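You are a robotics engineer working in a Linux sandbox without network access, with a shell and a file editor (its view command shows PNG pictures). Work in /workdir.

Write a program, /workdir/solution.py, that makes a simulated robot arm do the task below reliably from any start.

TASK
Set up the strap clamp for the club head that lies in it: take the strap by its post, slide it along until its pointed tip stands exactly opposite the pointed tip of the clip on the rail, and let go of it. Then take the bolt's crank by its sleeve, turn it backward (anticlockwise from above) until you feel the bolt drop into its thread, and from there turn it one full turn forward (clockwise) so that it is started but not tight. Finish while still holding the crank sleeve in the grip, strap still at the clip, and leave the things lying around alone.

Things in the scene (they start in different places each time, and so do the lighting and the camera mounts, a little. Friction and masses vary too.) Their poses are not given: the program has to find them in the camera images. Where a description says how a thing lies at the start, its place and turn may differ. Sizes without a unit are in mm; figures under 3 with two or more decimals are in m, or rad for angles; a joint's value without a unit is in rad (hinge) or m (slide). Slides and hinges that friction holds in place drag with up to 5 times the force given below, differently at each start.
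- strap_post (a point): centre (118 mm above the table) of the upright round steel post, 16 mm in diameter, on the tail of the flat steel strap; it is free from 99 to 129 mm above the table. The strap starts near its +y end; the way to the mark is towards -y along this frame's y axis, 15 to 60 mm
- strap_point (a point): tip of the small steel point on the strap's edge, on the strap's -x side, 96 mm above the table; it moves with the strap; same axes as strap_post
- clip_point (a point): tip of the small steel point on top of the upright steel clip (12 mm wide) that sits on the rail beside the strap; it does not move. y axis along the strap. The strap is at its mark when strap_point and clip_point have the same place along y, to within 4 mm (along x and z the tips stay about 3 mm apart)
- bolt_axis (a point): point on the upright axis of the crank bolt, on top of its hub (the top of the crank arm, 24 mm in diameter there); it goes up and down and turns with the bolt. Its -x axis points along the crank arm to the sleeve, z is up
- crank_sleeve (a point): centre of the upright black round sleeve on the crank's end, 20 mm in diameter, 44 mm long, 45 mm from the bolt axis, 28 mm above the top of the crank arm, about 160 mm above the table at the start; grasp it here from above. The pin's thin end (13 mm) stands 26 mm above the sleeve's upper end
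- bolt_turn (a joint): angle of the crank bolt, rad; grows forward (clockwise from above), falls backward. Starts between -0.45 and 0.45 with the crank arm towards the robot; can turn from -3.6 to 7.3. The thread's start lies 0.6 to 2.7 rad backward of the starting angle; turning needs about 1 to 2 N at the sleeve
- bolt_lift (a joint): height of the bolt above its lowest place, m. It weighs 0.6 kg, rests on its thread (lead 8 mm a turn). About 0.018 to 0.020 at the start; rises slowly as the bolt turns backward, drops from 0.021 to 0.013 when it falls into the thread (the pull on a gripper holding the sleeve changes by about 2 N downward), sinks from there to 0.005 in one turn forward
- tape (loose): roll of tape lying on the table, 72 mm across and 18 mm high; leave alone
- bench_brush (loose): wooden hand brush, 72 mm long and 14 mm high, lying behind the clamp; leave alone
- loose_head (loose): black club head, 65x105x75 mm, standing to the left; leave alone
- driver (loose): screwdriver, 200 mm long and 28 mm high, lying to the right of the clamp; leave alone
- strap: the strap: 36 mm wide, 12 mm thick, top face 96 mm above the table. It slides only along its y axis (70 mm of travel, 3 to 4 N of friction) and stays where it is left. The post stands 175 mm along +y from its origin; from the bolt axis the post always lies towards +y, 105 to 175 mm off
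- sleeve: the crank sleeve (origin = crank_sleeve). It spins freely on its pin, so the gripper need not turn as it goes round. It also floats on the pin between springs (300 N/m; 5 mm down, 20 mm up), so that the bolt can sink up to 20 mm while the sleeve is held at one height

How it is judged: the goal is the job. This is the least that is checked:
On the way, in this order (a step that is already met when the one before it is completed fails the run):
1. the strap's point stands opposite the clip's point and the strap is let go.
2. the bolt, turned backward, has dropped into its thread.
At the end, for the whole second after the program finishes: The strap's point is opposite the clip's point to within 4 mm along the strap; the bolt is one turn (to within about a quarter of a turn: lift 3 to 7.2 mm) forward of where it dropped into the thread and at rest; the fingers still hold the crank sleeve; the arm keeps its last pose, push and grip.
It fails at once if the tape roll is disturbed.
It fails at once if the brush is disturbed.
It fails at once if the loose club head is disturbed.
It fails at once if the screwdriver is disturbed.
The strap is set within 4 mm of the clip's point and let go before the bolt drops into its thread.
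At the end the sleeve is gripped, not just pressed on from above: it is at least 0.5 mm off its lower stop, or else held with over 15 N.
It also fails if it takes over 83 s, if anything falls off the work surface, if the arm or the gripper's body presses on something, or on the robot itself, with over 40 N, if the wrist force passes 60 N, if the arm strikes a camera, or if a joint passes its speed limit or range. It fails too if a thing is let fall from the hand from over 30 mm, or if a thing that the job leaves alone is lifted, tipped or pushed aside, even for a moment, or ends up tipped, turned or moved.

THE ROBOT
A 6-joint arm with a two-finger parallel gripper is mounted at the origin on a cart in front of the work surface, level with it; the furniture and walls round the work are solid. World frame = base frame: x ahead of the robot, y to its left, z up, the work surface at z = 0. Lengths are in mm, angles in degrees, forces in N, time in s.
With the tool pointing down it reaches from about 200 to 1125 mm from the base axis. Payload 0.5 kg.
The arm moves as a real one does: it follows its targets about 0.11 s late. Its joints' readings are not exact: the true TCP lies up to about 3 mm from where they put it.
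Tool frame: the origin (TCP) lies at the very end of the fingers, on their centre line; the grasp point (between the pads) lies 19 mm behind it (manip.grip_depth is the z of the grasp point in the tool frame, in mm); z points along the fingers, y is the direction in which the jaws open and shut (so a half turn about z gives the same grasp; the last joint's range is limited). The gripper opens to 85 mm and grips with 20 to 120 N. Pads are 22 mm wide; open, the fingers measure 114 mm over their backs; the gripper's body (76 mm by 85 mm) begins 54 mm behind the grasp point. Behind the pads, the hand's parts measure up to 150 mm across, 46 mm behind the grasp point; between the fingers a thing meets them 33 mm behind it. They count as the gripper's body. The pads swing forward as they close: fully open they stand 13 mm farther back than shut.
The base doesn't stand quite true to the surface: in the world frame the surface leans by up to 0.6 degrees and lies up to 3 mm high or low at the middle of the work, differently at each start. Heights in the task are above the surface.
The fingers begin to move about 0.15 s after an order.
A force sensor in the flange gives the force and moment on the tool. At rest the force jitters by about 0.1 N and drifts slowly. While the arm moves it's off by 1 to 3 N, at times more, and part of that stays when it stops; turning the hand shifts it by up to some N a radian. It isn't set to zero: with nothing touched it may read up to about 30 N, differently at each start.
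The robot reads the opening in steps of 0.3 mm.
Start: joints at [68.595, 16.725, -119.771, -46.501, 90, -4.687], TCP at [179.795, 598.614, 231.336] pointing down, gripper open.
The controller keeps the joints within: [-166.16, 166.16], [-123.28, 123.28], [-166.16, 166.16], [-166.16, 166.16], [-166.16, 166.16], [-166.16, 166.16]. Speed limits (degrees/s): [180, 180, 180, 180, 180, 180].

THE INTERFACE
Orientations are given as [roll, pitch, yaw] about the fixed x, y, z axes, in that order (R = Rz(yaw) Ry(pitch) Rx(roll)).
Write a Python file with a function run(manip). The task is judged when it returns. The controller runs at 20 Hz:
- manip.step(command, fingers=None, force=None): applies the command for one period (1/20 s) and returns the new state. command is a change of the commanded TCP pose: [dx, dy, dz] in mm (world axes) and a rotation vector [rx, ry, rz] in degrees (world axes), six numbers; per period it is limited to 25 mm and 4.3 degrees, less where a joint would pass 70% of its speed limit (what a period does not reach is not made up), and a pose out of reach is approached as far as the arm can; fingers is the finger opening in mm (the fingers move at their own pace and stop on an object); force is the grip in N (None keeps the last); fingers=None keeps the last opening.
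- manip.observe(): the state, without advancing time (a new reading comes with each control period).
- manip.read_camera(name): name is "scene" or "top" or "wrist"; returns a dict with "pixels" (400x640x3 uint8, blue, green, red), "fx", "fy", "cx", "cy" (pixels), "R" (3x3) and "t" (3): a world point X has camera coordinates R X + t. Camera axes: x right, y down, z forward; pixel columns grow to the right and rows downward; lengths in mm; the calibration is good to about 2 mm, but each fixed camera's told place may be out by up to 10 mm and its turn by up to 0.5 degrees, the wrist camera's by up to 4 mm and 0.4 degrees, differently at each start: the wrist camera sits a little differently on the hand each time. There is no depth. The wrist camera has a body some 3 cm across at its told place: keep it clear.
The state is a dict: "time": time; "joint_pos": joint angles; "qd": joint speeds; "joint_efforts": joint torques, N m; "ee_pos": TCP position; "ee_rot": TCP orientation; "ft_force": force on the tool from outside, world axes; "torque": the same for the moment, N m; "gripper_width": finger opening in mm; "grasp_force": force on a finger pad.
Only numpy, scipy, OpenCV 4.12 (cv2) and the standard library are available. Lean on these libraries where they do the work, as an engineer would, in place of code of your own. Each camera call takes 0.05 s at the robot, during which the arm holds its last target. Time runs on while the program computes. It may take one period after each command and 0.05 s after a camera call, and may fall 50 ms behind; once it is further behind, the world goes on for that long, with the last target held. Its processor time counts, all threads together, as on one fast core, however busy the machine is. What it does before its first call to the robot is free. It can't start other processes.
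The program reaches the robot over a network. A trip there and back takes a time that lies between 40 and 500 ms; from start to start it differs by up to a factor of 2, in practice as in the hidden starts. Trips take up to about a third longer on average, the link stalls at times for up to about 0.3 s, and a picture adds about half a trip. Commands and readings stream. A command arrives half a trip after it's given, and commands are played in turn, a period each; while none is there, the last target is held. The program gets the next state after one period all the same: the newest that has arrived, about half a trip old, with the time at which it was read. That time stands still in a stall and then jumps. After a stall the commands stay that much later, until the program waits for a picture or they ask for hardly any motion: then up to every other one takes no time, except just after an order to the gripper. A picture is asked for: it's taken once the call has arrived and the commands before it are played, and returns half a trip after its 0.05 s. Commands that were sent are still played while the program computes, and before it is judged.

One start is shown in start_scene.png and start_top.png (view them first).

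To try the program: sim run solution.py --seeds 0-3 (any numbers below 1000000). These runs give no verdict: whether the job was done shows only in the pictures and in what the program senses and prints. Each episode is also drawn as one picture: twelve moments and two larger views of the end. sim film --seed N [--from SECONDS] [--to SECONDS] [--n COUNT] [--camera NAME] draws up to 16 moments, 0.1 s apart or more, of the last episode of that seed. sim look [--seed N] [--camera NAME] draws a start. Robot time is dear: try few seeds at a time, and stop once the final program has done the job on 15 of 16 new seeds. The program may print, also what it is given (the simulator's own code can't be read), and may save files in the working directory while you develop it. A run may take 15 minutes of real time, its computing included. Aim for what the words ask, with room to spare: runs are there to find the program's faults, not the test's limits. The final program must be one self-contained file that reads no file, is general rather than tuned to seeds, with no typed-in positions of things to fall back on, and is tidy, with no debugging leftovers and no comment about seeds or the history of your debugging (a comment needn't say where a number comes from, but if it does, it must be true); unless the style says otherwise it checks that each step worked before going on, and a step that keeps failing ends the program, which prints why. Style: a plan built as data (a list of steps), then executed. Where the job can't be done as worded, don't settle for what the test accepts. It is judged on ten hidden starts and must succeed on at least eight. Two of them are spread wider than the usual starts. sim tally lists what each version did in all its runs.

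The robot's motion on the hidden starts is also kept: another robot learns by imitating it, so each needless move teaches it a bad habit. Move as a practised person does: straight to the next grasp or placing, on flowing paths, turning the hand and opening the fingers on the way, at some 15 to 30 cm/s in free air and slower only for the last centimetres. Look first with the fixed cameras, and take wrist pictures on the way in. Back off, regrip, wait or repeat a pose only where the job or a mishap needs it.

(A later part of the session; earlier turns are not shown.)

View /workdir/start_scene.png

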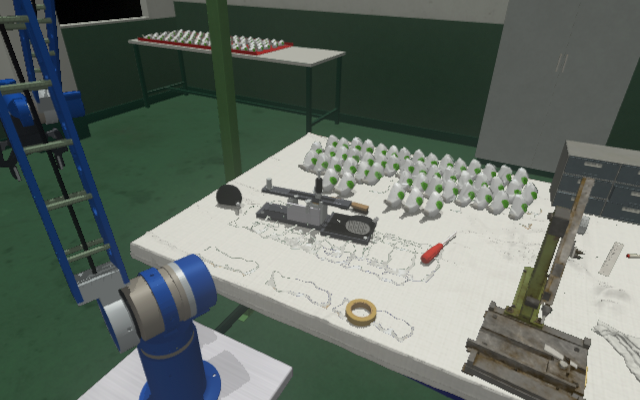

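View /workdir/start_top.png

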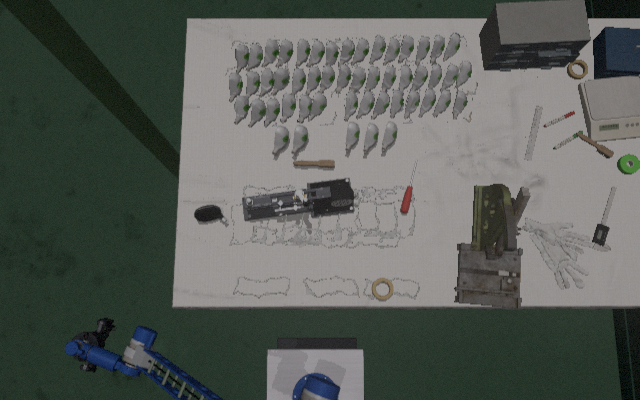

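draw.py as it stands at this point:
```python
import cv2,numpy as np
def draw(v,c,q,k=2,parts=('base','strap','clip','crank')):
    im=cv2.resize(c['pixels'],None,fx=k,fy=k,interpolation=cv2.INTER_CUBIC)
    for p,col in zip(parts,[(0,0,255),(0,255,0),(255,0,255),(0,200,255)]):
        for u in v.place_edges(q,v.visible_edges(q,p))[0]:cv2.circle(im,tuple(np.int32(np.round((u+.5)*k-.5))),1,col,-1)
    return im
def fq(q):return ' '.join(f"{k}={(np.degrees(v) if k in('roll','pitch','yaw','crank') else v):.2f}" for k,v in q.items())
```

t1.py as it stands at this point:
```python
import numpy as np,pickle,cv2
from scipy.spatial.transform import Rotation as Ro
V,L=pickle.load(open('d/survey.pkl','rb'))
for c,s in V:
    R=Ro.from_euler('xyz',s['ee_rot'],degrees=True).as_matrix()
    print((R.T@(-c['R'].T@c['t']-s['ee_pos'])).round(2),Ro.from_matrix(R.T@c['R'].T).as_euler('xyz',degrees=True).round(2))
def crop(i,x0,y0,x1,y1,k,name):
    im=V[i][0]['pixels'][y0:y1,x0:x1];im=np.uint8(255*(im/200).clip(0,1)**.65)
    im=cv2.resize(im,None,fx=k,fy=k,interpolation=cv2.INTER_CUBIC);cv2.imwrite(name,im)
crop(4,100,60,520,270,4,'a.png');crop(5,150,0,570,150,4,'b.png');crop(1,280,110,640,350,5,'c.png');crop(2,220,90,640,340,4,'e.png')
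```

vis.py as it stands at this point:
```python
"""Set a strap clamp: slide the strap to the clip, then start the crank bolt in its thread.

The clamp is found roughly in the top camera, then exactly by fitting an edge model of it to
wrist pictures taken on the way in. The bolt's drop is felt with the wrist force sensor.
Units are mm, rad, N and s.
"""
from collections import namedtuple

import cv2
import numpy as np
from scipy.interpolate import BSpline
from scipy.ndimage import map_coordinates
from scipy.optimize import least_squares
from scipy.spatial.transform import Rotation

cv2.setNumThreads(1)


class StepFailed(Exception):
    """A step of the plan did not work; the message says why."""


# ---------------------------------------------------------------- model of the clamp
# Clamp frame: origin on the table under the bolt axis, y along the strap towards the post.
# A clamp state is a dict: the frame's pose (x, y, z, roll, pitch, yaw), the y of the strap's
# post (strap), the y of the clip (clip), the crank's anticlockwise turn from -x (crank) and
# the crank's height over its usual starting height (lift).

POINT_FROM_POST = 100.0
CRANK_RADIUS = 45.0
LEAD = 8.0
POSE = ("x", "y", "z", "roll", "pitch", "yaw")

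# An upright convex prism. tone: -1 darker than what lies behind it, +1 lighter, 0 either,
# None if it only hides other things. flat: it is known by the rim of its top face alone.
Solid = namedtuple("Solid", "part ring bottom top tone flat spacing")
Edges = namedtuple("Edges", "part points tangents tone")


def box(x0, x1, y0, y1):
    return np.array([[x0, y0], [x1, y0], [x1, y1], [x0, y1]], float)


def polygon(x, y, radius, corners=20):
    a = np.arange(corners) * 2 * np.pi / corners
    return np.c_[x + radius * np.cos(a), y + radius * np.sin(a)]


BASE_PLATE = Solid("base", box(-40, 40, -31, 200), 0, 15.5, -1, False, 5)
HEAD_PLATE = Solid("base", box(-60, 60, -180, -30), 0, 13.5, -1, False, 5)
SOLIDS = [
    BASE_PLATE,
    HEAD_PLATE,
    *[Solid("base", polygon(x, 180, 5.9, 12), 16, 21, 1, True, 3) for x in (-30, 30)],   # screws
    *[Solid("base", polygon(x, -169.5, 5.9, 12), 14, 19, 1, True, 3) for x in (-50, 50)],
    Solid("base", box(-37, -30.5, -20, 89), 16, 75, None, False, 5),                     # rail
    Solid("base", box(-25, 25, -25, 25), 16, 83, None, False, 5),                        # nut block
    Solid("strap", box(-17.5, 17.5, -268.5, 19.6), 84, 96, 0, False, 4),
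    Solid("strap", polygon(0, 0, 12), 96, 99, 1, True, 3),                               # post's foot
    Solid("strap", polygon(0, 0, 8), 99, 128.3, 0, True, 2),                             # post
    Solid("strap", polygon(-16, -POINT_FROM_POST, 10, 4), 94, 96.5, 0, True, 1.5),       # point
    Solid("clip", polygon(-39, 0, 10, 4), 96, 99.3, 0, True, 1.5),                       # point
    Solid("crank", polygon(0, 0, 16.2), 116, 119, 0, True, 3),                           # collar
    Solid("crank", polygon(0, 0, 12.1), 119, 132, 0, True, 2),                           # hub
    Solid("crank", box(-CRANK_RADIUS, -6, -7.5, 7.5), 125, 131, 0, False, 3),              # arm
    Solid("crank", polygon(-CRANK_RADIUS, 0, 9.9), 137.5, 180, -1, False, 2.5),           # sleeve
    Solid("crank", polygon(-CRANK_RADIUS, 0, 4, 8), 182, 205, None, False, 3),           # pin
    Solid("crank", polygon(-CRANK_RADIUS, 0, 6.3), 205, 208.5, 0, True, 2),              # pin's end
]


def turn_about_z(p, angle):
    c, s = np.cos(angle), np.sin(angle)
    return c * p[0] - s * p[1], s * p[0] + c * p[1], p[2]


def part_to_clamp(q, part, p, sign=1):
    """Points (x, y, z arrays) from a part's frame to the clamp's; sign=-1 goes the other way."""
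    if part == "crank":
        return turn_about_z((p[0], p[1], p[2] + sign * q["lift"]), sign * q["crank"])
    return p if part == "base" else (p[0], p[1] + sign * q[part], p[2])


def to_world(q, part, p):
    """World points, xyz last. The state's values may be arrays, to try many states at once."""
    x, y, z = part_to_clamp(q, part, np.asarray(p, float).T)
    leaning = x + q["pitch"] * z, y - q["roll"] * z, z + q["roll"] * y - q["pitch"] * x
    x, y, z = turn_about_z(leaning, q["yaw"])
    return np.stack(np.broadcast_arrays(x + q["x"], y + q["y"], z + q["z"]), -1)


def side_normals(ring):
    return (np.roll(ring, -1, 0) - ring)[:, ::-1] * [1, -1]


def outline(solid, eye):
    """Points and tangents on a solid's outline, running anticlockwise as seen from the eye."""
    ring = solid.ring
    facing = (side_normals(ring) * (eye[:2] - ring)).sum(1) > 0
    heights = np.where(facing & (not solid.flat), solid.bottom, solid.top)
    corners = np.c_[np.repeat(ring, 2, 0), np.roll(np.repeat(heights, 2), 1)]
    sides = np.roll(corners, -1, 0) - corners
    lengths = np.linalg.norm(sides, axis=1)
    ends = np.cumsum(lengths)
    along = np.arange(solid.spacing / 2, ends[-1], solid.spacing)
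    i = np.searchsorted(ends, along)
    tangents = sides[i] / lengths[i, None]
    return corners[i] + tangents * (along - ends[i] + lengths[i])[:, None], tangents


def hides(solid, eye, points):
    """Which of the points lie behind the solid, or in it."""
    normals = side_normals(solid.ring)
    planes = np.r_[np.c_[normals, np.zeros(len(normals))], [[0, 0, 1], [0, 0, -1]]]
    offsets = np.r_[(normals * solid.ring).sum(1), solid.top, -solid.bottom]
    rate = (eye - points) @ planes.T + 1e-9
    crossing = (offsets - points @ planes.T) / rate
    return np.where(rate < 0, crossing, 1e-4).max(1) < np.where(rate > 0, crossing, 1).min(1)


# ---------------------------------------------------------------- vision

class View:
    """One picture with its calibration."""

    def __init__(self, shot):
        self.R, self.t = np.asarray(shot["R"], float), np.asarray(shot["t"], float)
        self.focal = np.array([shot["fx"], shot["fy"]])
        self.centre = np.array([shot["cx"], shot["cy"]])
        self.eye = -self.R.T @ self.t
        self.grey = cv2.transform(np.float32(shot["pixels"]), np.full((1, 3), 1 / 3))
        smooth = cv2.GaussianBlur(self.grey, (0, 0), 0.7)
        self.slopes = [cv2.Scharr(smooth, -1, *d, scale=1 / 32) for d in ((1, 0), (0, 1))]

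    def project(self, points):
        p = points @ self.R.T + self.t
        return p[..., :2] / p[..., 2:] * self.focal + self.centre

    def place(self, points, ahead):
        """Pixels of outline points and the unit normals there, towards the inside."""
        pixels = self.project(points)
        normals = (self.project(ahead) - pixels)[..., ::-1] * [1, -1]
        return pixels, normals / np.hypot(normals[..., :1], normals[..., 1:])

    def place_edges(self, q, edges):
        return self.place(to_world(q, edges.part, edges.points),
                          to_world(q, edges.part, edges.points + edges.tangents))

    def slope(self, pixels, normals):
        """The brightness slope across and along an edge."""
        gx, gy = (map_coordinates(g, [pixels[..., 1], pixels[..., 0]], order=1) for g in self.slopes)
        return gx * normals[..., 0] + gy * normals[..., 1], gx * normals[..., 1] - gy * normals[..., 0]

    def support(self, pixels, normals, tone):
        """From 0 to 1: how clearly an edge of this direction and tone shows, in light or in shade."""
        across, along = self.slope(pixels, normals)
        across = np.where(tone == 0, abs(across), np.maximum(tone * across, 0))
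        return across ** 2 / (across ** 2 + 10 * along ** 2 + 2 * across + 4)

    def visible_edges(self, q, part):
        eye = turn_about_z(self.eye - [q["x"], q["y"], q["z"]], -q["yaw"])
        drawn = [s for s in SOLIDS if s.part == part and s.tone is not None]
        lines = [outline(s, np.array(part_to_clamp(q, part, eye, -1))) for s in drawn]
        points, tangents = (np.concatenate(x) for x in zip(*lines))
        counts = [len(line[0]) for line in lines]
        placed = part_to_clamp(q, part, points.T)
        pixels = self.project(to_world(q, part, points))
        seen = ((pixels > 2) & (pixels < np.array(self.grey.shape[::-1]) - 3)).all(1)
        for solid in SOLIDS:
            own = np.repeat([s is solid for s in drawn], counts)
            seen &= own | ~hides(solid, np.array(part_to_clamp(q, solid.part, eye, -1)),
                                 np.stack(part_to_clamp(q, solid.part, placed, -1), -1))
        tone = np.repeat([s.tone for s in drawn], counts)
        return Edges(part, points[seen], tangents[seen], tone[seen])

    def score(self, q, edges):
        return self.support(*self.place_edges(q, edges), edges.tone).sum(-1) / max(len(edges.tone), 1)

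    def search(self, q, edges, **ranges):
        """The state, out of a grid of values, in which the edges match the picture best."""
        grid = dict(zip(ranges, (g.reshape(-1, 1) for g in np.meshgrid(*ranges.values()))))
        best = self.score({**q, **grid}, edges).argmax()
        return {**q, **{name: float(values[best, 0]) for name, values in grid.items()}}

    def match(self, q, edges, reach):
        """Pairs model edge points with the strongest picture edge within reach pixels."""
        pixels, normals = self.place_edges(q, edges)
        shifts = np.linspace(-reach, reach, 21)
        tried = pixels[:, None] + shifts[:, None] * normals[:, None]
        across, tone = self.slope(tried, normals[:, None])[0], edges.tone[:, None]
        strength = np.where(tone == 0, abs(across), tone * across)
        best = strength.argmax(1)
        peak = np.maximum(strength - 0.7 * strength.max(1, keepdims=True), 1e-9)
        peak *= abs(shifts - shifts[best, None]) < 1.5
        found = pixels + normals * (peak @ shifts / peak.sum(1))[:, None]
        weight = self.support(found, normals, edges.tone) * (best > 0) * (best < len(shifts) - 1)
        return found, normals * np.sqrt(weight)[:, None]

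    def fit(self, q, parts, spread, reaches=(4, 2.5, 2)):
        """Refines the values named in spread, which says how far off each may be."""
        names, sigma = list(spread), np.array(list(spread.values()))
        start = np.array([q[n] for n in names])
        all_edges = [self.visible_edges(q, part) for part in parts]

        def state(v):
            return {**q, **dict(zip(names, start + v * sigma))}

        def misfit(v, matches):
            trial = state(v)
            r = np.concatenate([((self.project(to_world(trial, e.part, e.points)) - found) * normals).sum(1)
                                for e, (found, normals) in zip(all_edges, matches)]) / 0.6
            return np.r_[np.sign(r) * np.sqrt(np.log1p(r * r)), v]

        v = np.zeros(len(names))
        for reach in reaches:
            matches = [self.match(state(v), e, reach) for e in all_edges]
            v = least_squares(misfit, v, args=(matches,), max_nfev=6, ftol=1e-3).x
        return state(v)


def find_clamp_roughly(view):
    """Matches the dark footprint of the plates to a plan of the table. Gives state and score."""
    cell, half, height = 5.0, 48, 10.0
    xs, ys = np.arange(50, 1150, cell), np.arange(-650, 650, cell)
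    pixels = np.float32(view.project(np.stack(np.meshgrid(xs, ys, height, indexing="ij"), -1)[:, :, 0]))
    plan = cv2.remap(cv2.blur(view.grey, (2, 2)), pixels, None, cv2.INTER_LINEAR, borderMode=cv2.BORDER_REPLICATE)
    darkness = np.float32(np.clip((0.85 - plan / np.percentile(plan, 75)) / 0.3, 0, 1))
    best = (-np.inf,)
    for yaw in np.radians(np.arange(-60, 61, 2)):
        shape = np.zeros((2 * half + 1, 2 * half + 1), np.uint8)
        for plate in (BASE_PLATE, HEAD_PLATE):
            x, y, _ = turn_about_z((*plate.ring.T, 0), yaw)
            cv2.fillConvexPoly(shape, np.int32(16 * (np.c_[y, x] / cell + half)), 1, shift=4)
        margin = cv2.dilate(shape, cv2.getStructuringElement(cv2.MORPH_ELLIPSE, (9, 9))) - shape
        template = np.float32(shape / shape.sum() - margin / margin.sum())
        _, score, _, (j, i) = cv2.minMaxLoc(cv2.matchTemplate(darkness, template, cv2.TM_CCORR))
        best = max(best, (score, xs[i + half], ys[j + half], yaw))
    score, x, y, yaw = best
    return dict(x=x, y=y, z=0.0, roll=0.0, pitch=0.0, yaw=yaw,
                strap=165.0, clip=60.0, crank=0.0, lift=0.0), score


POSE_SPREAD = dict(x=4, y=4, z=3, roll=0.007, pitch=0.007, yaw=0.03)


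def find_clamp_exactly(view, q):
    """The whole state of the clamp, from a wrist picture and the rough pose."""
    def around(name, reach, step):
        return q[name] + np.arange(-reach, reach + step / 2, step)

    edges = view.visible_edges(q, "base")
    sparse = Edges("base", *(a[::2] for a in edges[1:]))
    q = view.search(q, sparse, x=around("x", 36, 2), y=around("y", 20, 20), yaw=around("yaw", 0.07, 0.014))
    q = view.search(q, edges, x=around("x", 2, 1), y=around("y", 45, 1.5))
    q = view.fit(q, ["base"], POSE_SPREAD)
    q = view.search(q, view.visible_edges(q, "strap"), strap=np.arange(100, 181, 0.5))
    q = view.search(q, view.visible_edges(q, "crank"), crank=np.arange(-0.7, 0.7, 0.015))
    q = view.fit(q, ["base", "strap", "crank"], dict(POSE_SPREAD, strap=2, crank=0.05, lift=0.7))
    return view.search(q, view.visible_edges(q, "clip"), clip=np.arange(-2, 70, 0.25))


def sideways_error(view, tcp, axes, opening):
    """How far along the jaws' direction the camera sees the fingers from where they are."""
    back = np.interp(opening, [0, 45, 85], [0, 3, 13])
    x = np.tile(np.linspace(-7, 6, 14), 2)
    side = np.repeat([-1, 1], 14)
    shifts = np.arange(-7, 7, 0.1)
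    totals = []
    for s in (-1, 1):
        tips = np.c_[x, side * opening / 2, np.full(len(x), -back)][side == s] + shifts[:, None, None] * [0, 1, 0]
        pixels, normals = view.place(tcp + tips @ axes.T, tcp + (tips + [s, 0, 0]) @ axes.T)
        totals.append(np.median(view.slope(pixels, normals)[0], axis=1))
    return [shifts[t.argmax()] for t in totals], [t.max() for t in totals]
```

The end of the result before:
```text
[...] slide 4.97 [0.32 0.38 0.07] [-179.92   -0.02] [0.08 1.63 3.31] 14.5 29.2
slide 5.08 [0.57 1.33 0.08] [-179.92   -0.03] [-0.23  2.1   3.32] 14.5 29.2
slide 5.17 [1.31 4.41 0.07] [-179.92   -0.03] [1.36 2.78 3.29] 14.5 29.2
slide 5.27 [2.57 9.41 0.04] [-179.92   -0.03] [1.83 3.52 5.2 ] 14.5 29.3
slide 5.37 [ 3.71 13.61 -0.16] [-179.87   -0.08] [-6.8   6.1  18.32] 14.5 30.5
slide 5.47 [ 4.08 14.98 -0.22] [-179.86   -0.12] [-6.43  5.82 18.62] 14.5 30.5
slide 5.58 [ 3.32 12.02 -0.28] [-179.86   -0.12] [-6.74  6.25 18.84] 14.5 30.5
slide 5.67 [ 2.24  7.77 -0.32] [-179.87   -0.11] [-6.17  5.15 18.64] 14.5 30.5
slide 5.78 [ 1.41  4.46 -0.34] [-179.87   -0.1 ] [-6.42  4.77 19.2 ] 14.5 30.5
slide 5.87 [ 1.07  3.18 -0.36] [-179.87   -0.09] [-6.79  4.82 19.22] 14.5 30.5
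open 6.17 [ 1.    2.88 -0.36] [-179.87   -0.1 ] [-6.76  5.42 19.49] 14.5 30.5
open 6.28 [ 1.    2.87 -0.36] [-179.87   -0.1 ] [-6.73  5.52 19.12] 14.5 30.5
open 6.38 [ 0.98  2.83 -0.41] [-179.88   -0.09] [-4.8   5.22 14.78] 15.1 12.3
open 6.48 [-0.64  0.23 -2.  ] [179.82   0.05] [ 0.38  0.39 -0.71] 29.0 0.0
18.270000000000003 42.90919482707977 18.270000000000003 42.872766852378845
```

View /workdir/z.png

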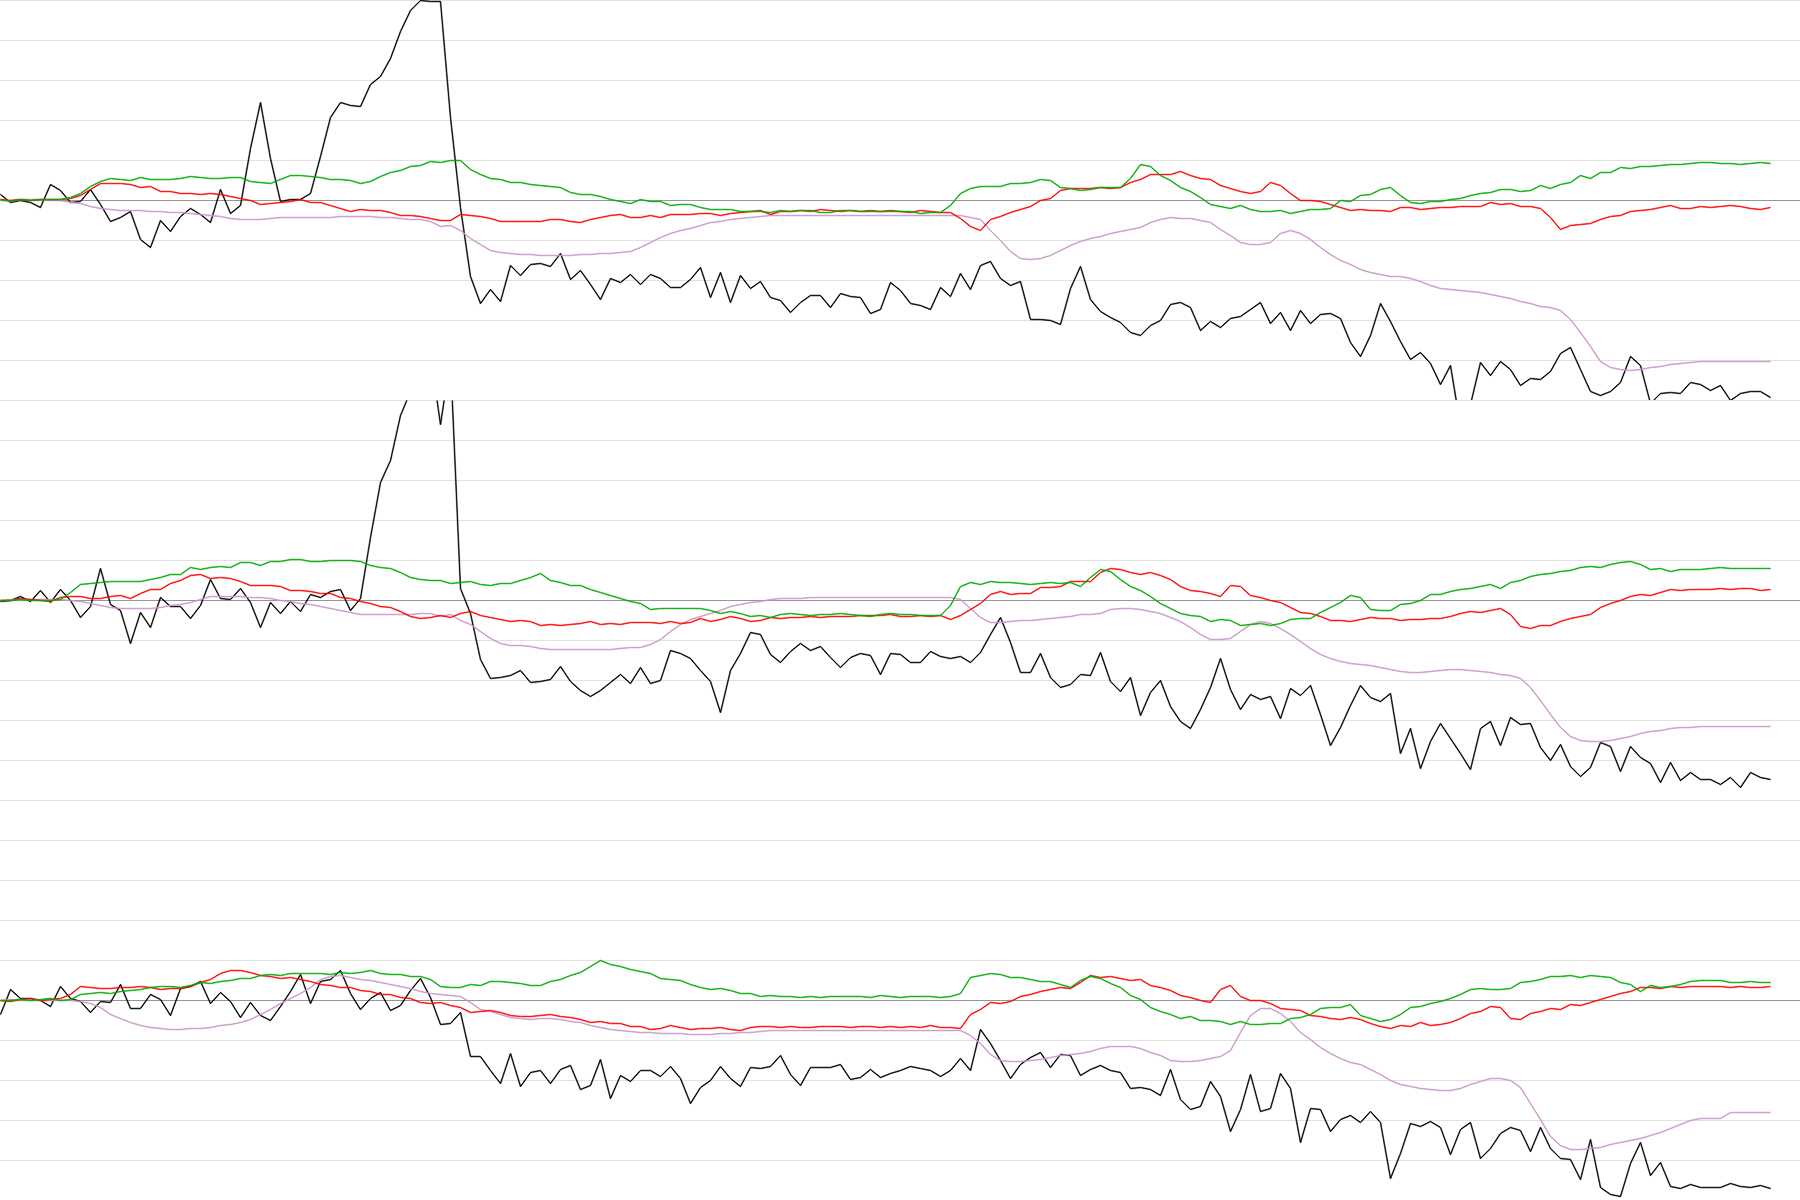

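```bash
cd /workdir; python3 - <<'E'
import pickle,numpy as np
from scipy.spatial.transform import Rotation as Ro
V,L=pickle.load(open('d/survey.pkl','rb'));c,s=V[5]
Rt=Ro.from_euler('xyz',s['ee_rot'],degrees=True).as_matrix();o=Rt.T@(-c['R'].T@c['t']-s['ee_pos'])+[2.5,-1.4,0]
for u in[(1441,367),(1420,367),(1398,382),(1392,428),(1378,445),(1345,455),(1325,441),(1290,452),(1090,600),(1445,543),(1445,600)]:
    u=(np.array(u)-[960,0])/1.5;d=Rt.T@c['R'].T@[(u[0]-c['cx'])/c['fx'],(u[1]-c['cy'])/c['fy'],1];print((o+d*(9-o[0])/d[0]).round(1))
s=open('vis.py').read()
s=s[:s.index('POSE_SPREAD =')]
def rep(a,b):
    global s
    assert a in s,a
    s=s.replace(a,b)
rep('''(crank) and
# the crank's height over its usual starting height (lift).''','''(crank), and
# the heights of the crank (lift) and of its floating sleeve (sleeve) over those in SOLIDS.''')
rep('POSE = ("x", "y", "z", "roll", "pitch", "yaw")\n','SLEEVE_SPRING = 0.3\nCLIP_PLACES = np.arange(-2, 70, 0.25)\n')
rep('''SOLIDS = [''','''CLIP_POINT = Solid("clip", polygon(-39, 0, 10, 4), 96, 99.3, 0, True, 1.5)
SOLIDS = [''')
rep('''    Solid("clip", polygon(-39, 0, 10, 4), 96, 99.3, 0, True, 1.5),                       # point\n''','')
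rep('    HEAD_PLATE,\n','    HEAD_PLATE,\n    CLIP_POINT,\n')
import re
s=re.sub(r'    Solid\("crank", polygon\(-CRANK_RADIUS, 0, 9.9\).*\n','',s)
rep("# pin's end\n","# pin's end\n"+'    Solid("sleeve", polygon(-CRANK_RADIUS, 0, 9.9), 137, 180, -1, False, 2.5),\n')
rep('''    if part == "crank":
        return turn_about_z((p[0], p[1], p[2] + sign * q["lift"]), sign * q["crank"])''','''    if part in ("crank", "sleeve"):
        height = q["lift"] if part == "crank" else q["sleeve"]
        return turn_about_z((p[0], p[1], p[2] + sign * height), sign * q["crank"])''')
rep('''    def search(self, q, edges, **ranges):''','''    def clarity(self, q, part):
        return self.score(q, self.visible_edges(q, part))

    def search(self, q, parts, **ranges):''')
rep("in which the edges match","in which the parts match")
rep('''        best = self.score({**q, **grid}, edges).argmax()''','''        best = sum(self.score({**q, **grid}, self.visible_edges(q, part)) for part in parts).argmax()''')
rep('''    def place(self, points, ahead):''','''    def blank(self, corners):
        """Ignores all edges behind a polygon given in the world."""
        for slope in self.slopes:
            cv2.fillPoly(slope, [np.int32(self.project(corners))], 0)

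    def place(self, points, ahead):''')
s+='''def around(value, reach, step):
    return value + np.arange(-reach, reach + step / 2, step)


def find_clamp_exactly(view, q):
    """The clamp's pose, its strap and its free crank, from a wrist picture and a rough pose."""
    q = view.search(q, ["base"], x=around(q["x"], 36, 2), y=around(q["y"], 20, 20),
                    yaw=around(q["yaw"], 0.07, 0.014))
    q = view.search(q, ["base"], x=around(q["x"], 2, 1), y=around(q["y"], 45, 1.5))
    q = view.fit(q, ["base"], POSE_SPREAD)
    q = view.search(q, ["strap"], strap=np.arange(100, 181, 0.5))
    q = view.search(q, ["crank", "sleeve"], crank=around(0, 0.8, 0.015))
    return view.fit(q, ["base", "strap", "crank", "sleeve"],
                    dict(POSE_SPREAD, strap=2, crank=0.05, lift=1, sleeve=1))


def find_held_strap(view, q):
    """The clamp's state while the hand holds the post."""
    q = view.fit(q, ["base"], POSE_DRIFT)
    q = view.search(q, ["strap"], strap=np.arange(100, 181, 0.5))
    return view.fit(q, ["base", "strap", "crank"], dict(POSE_DRIFT, strap=2))


def find_held_crank(view, q):
    """The clamp's state while the hand holds the sleeve."""
    q = view.fit(q, ["base", "strap"], dict(POSE_DRIFT, strap=2))
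    q = view.search(q, ["crank", "sleeve"], crank=around(q["crank"], 0.06, 0.01), lift=np.arange(-19, 6, 0.3))
    return view.fit(q, ["base", "strap", "crank", "sleeve"],
                    dict(POSE_DRIFT, strap=2, crank=0.02, lift=1, sleeve=2))


def sideways_error(view, tcp, axes, opening):
    """How far, in the jaws' direction, the camera sees the pads' lower edges from where they are."""
    shifts = around(0, 8, 0.1)
    contrast = np.zeros(len(shifts))
    for side in (-1, 1):
        edge = np.linspace([-7, side * opening / 2, -2.5], [6, side * opening / 2, -2.5], 14)
        tried = edge + shifts[:, None, None] * [0, 1, 0]
        pixels, normals = view.place(tcp + tried @ axes.T, tcp + (tried + [side, 0, 0]) @ axes.T)
        contrast += np.median(view.slope(pixels, normals)[0], axis=1)
    return shifts[contrast.argmax()]


# ---------------------------------------------------------------- the arm

PERIOD = 0.05
OPENING = 42.0
TRAVEL_SPEED, APPROACH_SPEED, SLIDE_SPEED = 280.0, 130.0, 70.0
YAW_SPEED = 1.2
TOUCH_LIMIT, FORCE_LIMIT = 15.0, 45.0


def progress(duration, ramp=0.45):
    """Shares of a move done after each period: even speed between a smooth start and stop."""
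    speed = np.convolve(np.ones(int(duration / PERIOD) + 1), np.hanning(round(ramp / PERIOD) + 2)[1:-1])
    return np.cumsum(speed) / speed.sum()


class Arm:
    """Streams poses (x, y, z, yaw) of the downward hand and keeps the newest reading."""

    def __init__(self, manip):
        self.manip = manip
        view = View(manip.read_camera("wrist"))
        self.state = manip.observe()
        axes = Rotation.from_euler("xyz", self.state["ee_rot"], degrees=True).as_matrix()
        self.axes_in_camera = view.R @ axes
        self.tcp_in_camera = view.R @ self.state["ee_pos"] + view.t
        self.target = np.r_[self.state["ee_pos"], np.radians(self.state["ee_rot"][2])]
        self.camera_error = None
        self.force_zero = np.array(self.state["ft_force"])

    @property
    def force(self):
        return self.state["ft_force"] - self.force_zero

    def tare(self):
        self.force_zero = np.array(self.state["ft_force"])

    def step(self, pose, fingers=None, grip=None, limit=np.inf):
        change, self.target = pose - self.target, pose
        self.state = self.manip.step([*change[:3], 0, 0, np.degrees(change[3])], fingers, grip)
        load = np.linalg.norm(self.force)
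        require(load < limit, f"the hand met a force of {load:.0f} N")

    def move(self, poses, speed, **options):
        """Follows the Bezier curve from the present target, with the poses as control points."""
        n = len(poses)
        curve = BSpline([0] * (n + 1) + [1] * (n + 1), [self.target, *poses], n)(np.linspace(0, 1, 200))
        legs = np.diff(curve, axis=0)
        times = np.maximum(np.linalg.norm(legs[:, :3], axis=1) / speed, abs(legs[:, 3]) / YAW_SPEED)
        times = np.r_[0, np.cumsum(times)]
        for time in progress(times[-1]) * times[-1]:
            self.step(np.array([np.interp(time, times, c) for c in curve.T]), **options)

    def travel(self, pose):
        """Arcs over to a pose with the fingers open, rising first and sinking last."""
        over = np.array([self.target, pose])
        over[:, 2] = over[:, 2].max()
        self.move([*over, pose], TRAVEL_SPEED, fingers=OPENING)

    def wait_for(self, condition, **options):
        for _ in range(round(2.5 / PERIOD)):
            self.step(self.target, **options)
            if condition():
                return True
        return False

    def holds(self, diameter):
        return self.state["grasp_force"] > 10 and abs(self.state["gripper_width"] - diameter) < 4

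    def take(self, pose, diameter, grip):
        """Comes down round an upright cylinder and closes on it."""
        self.tare()
        above = pose + [0, 0, 0.6 * (self.target[2] - pose[2]), 0]
        self.move([above, pose], APPROACH_SPEED, limit=TOUCH_LIMIT)
        if not self.wait_for(lambda: self.holds(diameter), fingers=0, grip=grip):
            width = self.state["gripper_width"]
            self.release()
            raise StepFailed(f"the fingers closed to {width:.0f} mm on a part of {diameter:.0f} mm")

    def release(self):
        free = self.wait_for(lambda: self.state["grasp_force"] < 1 and self.state["gripper_width"] > 20,
                             fingers=OPENING)
        require(free, "the fingers did not open")

    def look(self):
        """A wrist picture with the fingers blanked out, and the TCP's place when it was taken."""
        view = View(self.manip.read_camera("wrist"))
        self.state = self.manip.observe()
        tcp, axes = view.R.T @ (self.tcp_in_camera - view.t), view.R.T @ self.axes_in_camera
        width = self.state["gripper_width"]
        if self.camera_error is None:
            self.camera_error = axes[:, 1] * sideways_error(view, tcp, axes, width)
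        out, back = np.array([[-1, 3], [16, 3], [16, -32], [48, -32], [75, -85], [-1, -85]]).T
        for side in (-1, 1):
            finger = np.c_[np.full(len(out), 9), side * (width / 2 + out), back]
            view.blank(tcp + self.camera_error + finger @ axes.T)
        return view, tcp


# ---------------------------------------------------------------- the job

POST_DIAMETER, POST_GRIP, POST_GRASP_HEIGHT = 16.0, 20.0, 108.0
SLEEVE_DIAMETER, SLEEVE_GRIP, SLEEVE_GRASP_HEIGHT = 20.0, 40.0, 165.0
OVER_PIN_HEIGHT = 228.0
VIEWPOINTS = [(-10, 148, 195), (-45, 120, 230), (-70, 70, 240)]   # clamp frame; the later ones for retries
SLIDE_LAG = 1.5          # joint friction stops the arm about this far short of its target
SLIDE_RISE = 2.0         # offsets the arm's sag, which would press the strap down
STRAP_AIM, STRAP_LIMIT = 1.8, 3.0
SLEEVE_RISE = 4.0        # keeps the floating sleeve off its lower stop
BACK_SPEED, FORWARD_SPEED = 0.75, 2.2
BACK_LIMIT = 3.4         # past the farthest thread start, short of the bolt's stop
DROP_PULL = 1.2
DROP_DELAY = 0.1         # from passing the thread's start to the middle of the force step


class Job:
    """The steps of the job. Each checks its own result and raises StepFailed if it is wrong."""

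    def __init__(self, manip):
        self.manip = manip
        self.arm = None
        self.clamp = None
        self.views_tried = 0
        self.clip_votes = np.zeros(len(CLIP_PLACES))
        self.slides = 0
        self.angle = None       # commanded crank angle
        self.grasp_angle = None
        self.grasp_lift = None
        self.drop_angle = None
        self.pulls = {}         # time of reading: (crank angle, downward pull of the bolt)

    def pose(self, x, y, z):
        """The hand's pose at a point of the clamp frame, its jaws opening along the strap."""
        error = 0 if self.arm.camera_error is None else self.arm.camera_error
        return np.r_[to_world(self.clamp, "base", (x, y, z)) - error, self.clamp["yaw"]]

    def crank_pose(self, angle, height):
        return self.pose(*turn_about_z((-CRANK_RADIUS, 0, height), angle))

    def thread_rise(self, angle):
        return LEAD * (angle - self.grasp_angle) / (2 * np.pi)

    def crank_reading(self, tcp):
        """The crank's angle, and the sleeve's rise since it was taken, for a TCP that holds it."""
        x, y, z = turn_about_z(tcp - self.pose(0, 0, SLEEVE_GRASP_HEIGHT)[:3], -self.clamp["yaw"] - self.angle)
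        return self.angle + np.arctan2(-y, -x), z

    def turn_to(self, angle, rise):
        self.angle = angle
        height = SLEEVE_GRASP_HEIGHT + self.thread_rise(angle) + rise
        self.arm.step(self.crank_pose(angle, height), limit=FORCE_LIMIT)

    def strap_error(self, q):
        return q["strap"] - POINT_FROM_POST - self.clamp["clip"]

    def vote_for_clip(self, scores):
        self.clip_votes += scores ** 2
        self.clamp["clip"] = CLIP_PLACES[self.clip_votes.argmax()]

    def look_at_held_crank(self):
        """The clamp's state, and how far the bolt is below the ramp on which it started."""
        view, tcp = self.arm.look()
        require(self.arm.holds(SLEEVE_DIAMETER), "the sleeve slipped out of the fingers")
        angle, rise = self.crank_reading(tcp)
        q = find_held_crank(view, dict(self.clamp, crank=angle, sleeve=self.clamp["sleeve"] + rise))
        return q, self.grasp_lift + self.thread_rise(q["crank"]) - q["lift"]

    def find_clamp(self):
        self.clamp, score = find_clamp_roughly(View(self.manip.read_camera("top")))
        require(score > 0.4, "the top camera shows no clamp")
        self.arm = Arm(self.manip)

    def survey_strap(self):
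        self.arm.travel(self.pose(*VIEWPOINTS[self.views_tried % len(VIEWPOINTS)]))
        self.views_tried += 1
        view, _ = self.arm.look()
        q = find_clamp_exactly(view, self.clamp)
        require(view.clarity(q, "base") > 0.45 and view.clarity(q, "strap") > 0.3, "the clamp is not clearly seen")
        self.clamp = q
        self.vote_for_clip(clip_scores(view, q))
        rival = self.clip_votes[abs(CLIP_PLACES - self.clamp["clip"]) > 3].max()
        require(self.clip_votes.max() > 1.4 * rival, "the clip's point is not clearly seen")

    def take_post(self):
        self.arm.take(self.pose(0, self.clamp["strap"], POST_GRASP_HEIGHT), POST_DIAMETER, POST_GRIP)
        self.slides = 0

    def slide_strap(self):
        way = -self.strap_error(self.clamp)
        lag, rise = (0, 0) if self.slides else (SLIDE_LAG, SLIDE_RISE)
        self.slides += 1
        shift = self.pose(0, way + np.sign(way) * lag, rise) - self.pose(0, 0, 0)
        try:
            self.arm.move([self.arm.target + shift], SLIDE_SPEED, limit=FORCE_LIMIT)
            view, _ = self.arm.look()
            require(self.arm.holds(POST_DIAMETER), "the post slipped out of the fingers")
        except StepFailed as failure:
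            self.arm.release()
            raise StepFailed(str(failure), resume=Job.survey_strap) from failure
        q = find_held_strap(view, dict(self.clamp, strap=self.clamp["strap"] + way))
        self.clamp["strap"] = q["strap"]
        self.vote_for_clip(clip_scores(view, q))
        self.check_strap(STRAP_AIM)

    def release_post(self):
        self.arm.release()

    def survey_crank(self):
        self.arm.travel(self.crank_pose(self.clamp["crank"], OVER_PIN_HEIGHT))
        view, _ = self.arm.look()
        q = find_clamp_exactly(view, self.clamp)
        require(view.clarity(q, "base") > 0.45 and view.clarity(q, "sleeve") > 0.4, "the crank is not clearly seen")
        self.clamp = q
        self.vote_for_clip(clip_scores(view, q))

    def check_strap(self, tolerance=STRAP_LIMIT):
        error = self.strap_error(self.clamp)
        require(abs(error) < tolerance, f"the strap's point is {error:+.1f} mm from the clip's")

    def take_sleeve(self):
        self.angle = self.grasp_angle = self.clamp["crank"]
        self.grasp_lift = self.clamp["lift"]
        self.arm.take(self.crank_pose(self.angle, SLEEVE_GRASP_HEIGHT), SLEEVE_DIAMETER, SLEEVE_GRIP)

    def feel_drop(self):
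        """Logs the pull on the hand, less what the hand's own rise puts on the sleeve's spring."""
        angle, rise = self.crank_reading(self.arm.state["ee_pos"])
        pull = -self.arm.force[2] - SLEEVE_SPRING * (rise - self.thread_rise(angle))
        self.pulls[self.arm.state["time"]] = angle, pull
        pulls = [p for _, p in self.pulls.values()]
        return (len(pulls) > 12 and angle > self.grasp_angle + 0.45
                and np.median(pulls[-5:]) - np.median(pulls[-24:-7]) > DROP_PULL)

    def turn_back(self):
        """Turns backward until the drop is felt; a picture of the bolt's height confirms it."""
        speed, felt, change = 0.0, False, BACK_SPEED / 4
        while True:
            felt = self.feel_drop() and speed >= BACK_SPEED or felt
            speed = speed - change if felt or self.angle > BACK_LIMIT else min(speed + change, BACK_SPEED)
            if speed <= 0:
                break
            angle = self.angle + speed * PERIOD
            self.turn_to(angle, SLEEVE_RISE * min((angle - self.grasp_angle) / 0.25, 1))
        _, sunk = self.look_at_held_crank()
        require(sunk > LEAD / 2, "the bolt has not dropped into its thread")
        self.feel_drop()
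        angles, pulls = np.array(list(self.pulls.values())).T
        self.drop_angle = angles[step_up(pulls)] - BACK_SPEED * DROP_DELAY

    def turn_forward(self):
        """Turns to one turn past the drop, sinking with the bolt so that its spring stays slack."""
        start, way = self.angle, self.drop_angle - 2 * np.pi - self.angle
        rise = self.crank_reading(self.arm.target[:3])[1] - self.thread_rise(start)
        for share in progress(abs(way) / FORWARD_SPEED):
            self.turn_to(start + way * share, rise + (SLEEVE_RISE - LEAD / 2 - rise) * share)

    def check_result(self):
        q, sunk = self.look_at_held_crank()
        turns = (self.drop_angle - q["crank"]) / (2 * np.pi)
        require(abs(turns - 1) < 0.1, f"the bolt is {turns:.2f} turns past the drop")
        require(sunk > LEAD / 2, "the bolt has not followed its thread down")
        self.clamp["strap"] = q["strap"]
        self.check_strap()
        print(f"Done: strap {self.strap_error(q):+.1f} mm from the clip, bolt {turns:.2f} turns past the drop.")


def step_up(values):
    """The index at which a series is best split into a lower level and a higher one."""
    n = len(values)
    before = np.arange(1, n)
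    return before[np.argmin(np.cumsum(values - values.mean())[:-1] / np.sqrt(before * (n - before)))]


# resume: the action from which the plan goes on after the step has failed.
Step = namedtuple("Step", "name action resume tries")

PLAN = [
    Step("find the clamp", Job.find_clamp, Job.find_clamp, 3),
    Step("survey the strap and clip", Job.survey_strap, Job.survey_strap, 4),
    Step("take the post", Job.take_post, Job.survey_strap, 3),
    Step("slide the strap to the clip", Job.slide_strap, Job.slide_strap, 7),
    Step("let go of the post", Job.release_post, Job.release_post, 2),
    Step("survey the crank", Job.survey_crank, Job.survey_crank, 3),
    Step("check the strap", Job.check_strap, Job.survey_strap, 3),
    Step("take the sleeve", Job.take_sleeve, Job.survey_crank, 3),
    Step("turn back until the bolt drops", Job.turn_back, Job.turn_back, 6),
    Step("turn one turn forward", Job.turn_forward, Job.turn_forward, 2),
    Step("check the result", Job.check_result, Job.check_result, 2),
]


def run(manip):
    job = Job(manip)
    actions = [step.action for step in PLAN]
    failures = [0] * len(PLAN)
    index = 0
    while index < len(PLAN):
        step = PLAN[index]
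        try:
            step.action(job)
            index += 1
        except StepFailed as failure:
            failures[index] += 1
            if failures[index] == step.tries:
                print(f"Stopped: could not {step.name}: {failure}.")
                return
            print(f"Trying again to {step.name}: {failure}.")
            index = actions.index(failure.resume or step.resume)
'''
rep('''says why."""
''','''says why, resume may name the action to go back to."""

    def __init__(self, reason, resume=None):
        super().__init__(reason)
        self.resume = resume


def require(condition, reason):
    if not condition:
        raise StepFailed(reason)
''')
rep('''-- vision

''','''-- vision

POSE_SPREAD = dict(x=4, y=4, z=3, roll=0.007, pitch=0.007, yaw=0.03)
POSE_DRIFT = dict(x=1, y=1, z=0.7, roll=0.002, pitch=0.002, yaw=0.003)   # between wrist pictures


''')
rep('def sideways_error(','''def clip_scores(view, q):
    """How well the clip's point matches the picture at each of its possible places."""
    points, tangents = outline(CLIP_POINT, view.eye)
    return view.score(dict(q, clip=CLIP_PLACES[:, None]), Edges("clip", points, tangents, np.zeros(len(points))))


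def sideways_error(''')
open('solution.py','w').write(s)
E
cat > t5.py <<'E'
from solution import *
from draw import *
import pickle,glob
cols=[]
for f in sorted(glob.glob('d/exp_*')):
    V,L=pickle.load(open(f,'rb'));print(f)
    class M:
        i=4
        def read_camera(s,n):return V[s.i][0]
        def observe(s):return V[s.i][1]
    m=M();j=Job(m);j.arm=a=Arm(m);q,_=find_clamp_roughly(View(V[0][0]));I=[]
    for m.i in range(1,7):
        v,tcp=a.look()
        if m.i in(1,3):q=r=find_clamp_exactly(v,q);j.clamp=q
        elif m.i==2:r=find_held_strap(v,dict(q,strap=q['clip']+100))
        else:
            j.angle=q['crank']+[0,2.9,-4.6][m.i-4];an,ri=j.crank_reading(tcp);r=find_held_crank(v,dict(q,crank=an,sleeve=q['sleeve']+ri));print('   hand',np.degrees(an).round(1),ri.round(1),'sunk',(q['lift']+(r['crank']-q['crank'])*1.273-r['lift']).round(1))
        cs=clip_scores(v,r);r['clip']=CLIP_PLACES[cs.argmax()]
        print(fq(r),[round(float(v.clarity(r,p)),2) for p in('base','strap','crank','sleeve')],cs.max().round(2),cs[abs(CLIP_PLACES-r['clip'])>3].max().round(2))
        c=dict(V[m.i][0]);c['pixels']=c['pixels'].copy();c['pixels'][(v.slopes[0]==0)&(v.slopes[1]==0),0]=120;I.append(draw(v,c,r,1)[60:])
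    print(a.camera_error);cols.append(np.vstack([I[i] for i in(1,4,5)]))
cv2.imwrite('z.png',np.hstack(cols))
E
python3 t5.py
```

View /workdir/z.png

```text
[ 9.  -9.8 -2.8]
[  9.  -16.3  -2.8]
[  9.  -22.2 -12.9]
[  9.  -21.4 -37.1]
[  9.  -23.9 -44.2]
[  9.  -30.7 -48. ]
[  9.  -36.4 -42.6]
[  9.  -43.3 -46.9]
[  9.  -62.2 -84.3]
[  9.   -8.6 -73.2]
[  9.   -8.6 -84.3]
d/exp_445_105.pkl
Traceback (most recent call last):
  File "/workdir/t5.py", line 14, in <module>
    if m.i in(1,3):q=r=find_clamp_exactly(v,q);j.clamp=q
                       ~~~~~~~~~~~~~~~~~~^^^^^
  File "/workdir/solution.py", line 273, in find_clamp_exactly
    q = view.search(q, ["base"], x=around(q["x"], 36, 2), y=around(q["y"], 20, 20),
  File "/workdir/solution.py", line 206, in search
    best = sum(self.score({**q, **grid}, self.visible_edges(q, part)) for part in parts).argmax()
           ~~~^^^^^^^^^^^^^^^^^^^^^^^^^^^^^^^^^^^^^^^^^^^^^^^^^^^^^^^^^^^^^^^^^^^^^^^^^^
  File "/workdir/solution.py", line 206, in <genexpr>
    best = sum(self.score({**q, **grid}, self.visible_edges(q, part)) for part in parts).argmax()
                                         ~~~~~~~~~~~~~~~~~~^^^^^^^^^
  File "/workdir/solution.py", line 192, in visible_edges
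    seen &= own | ~hides(solid, np.array(part_to_clamp(q, solid.part, eye, -1)),
                                         ~~~~~~~~~~~~~^^^^^^^^^^^^^^^^^^^^^^^^
  File "/workdir/solution.py", line 91, in part_to_clamp
    height = q["lift"] if part == "crank" else q["sleeve"]
                                               ~^^^^^^^^^^
KeyError: 'sleeve'
```

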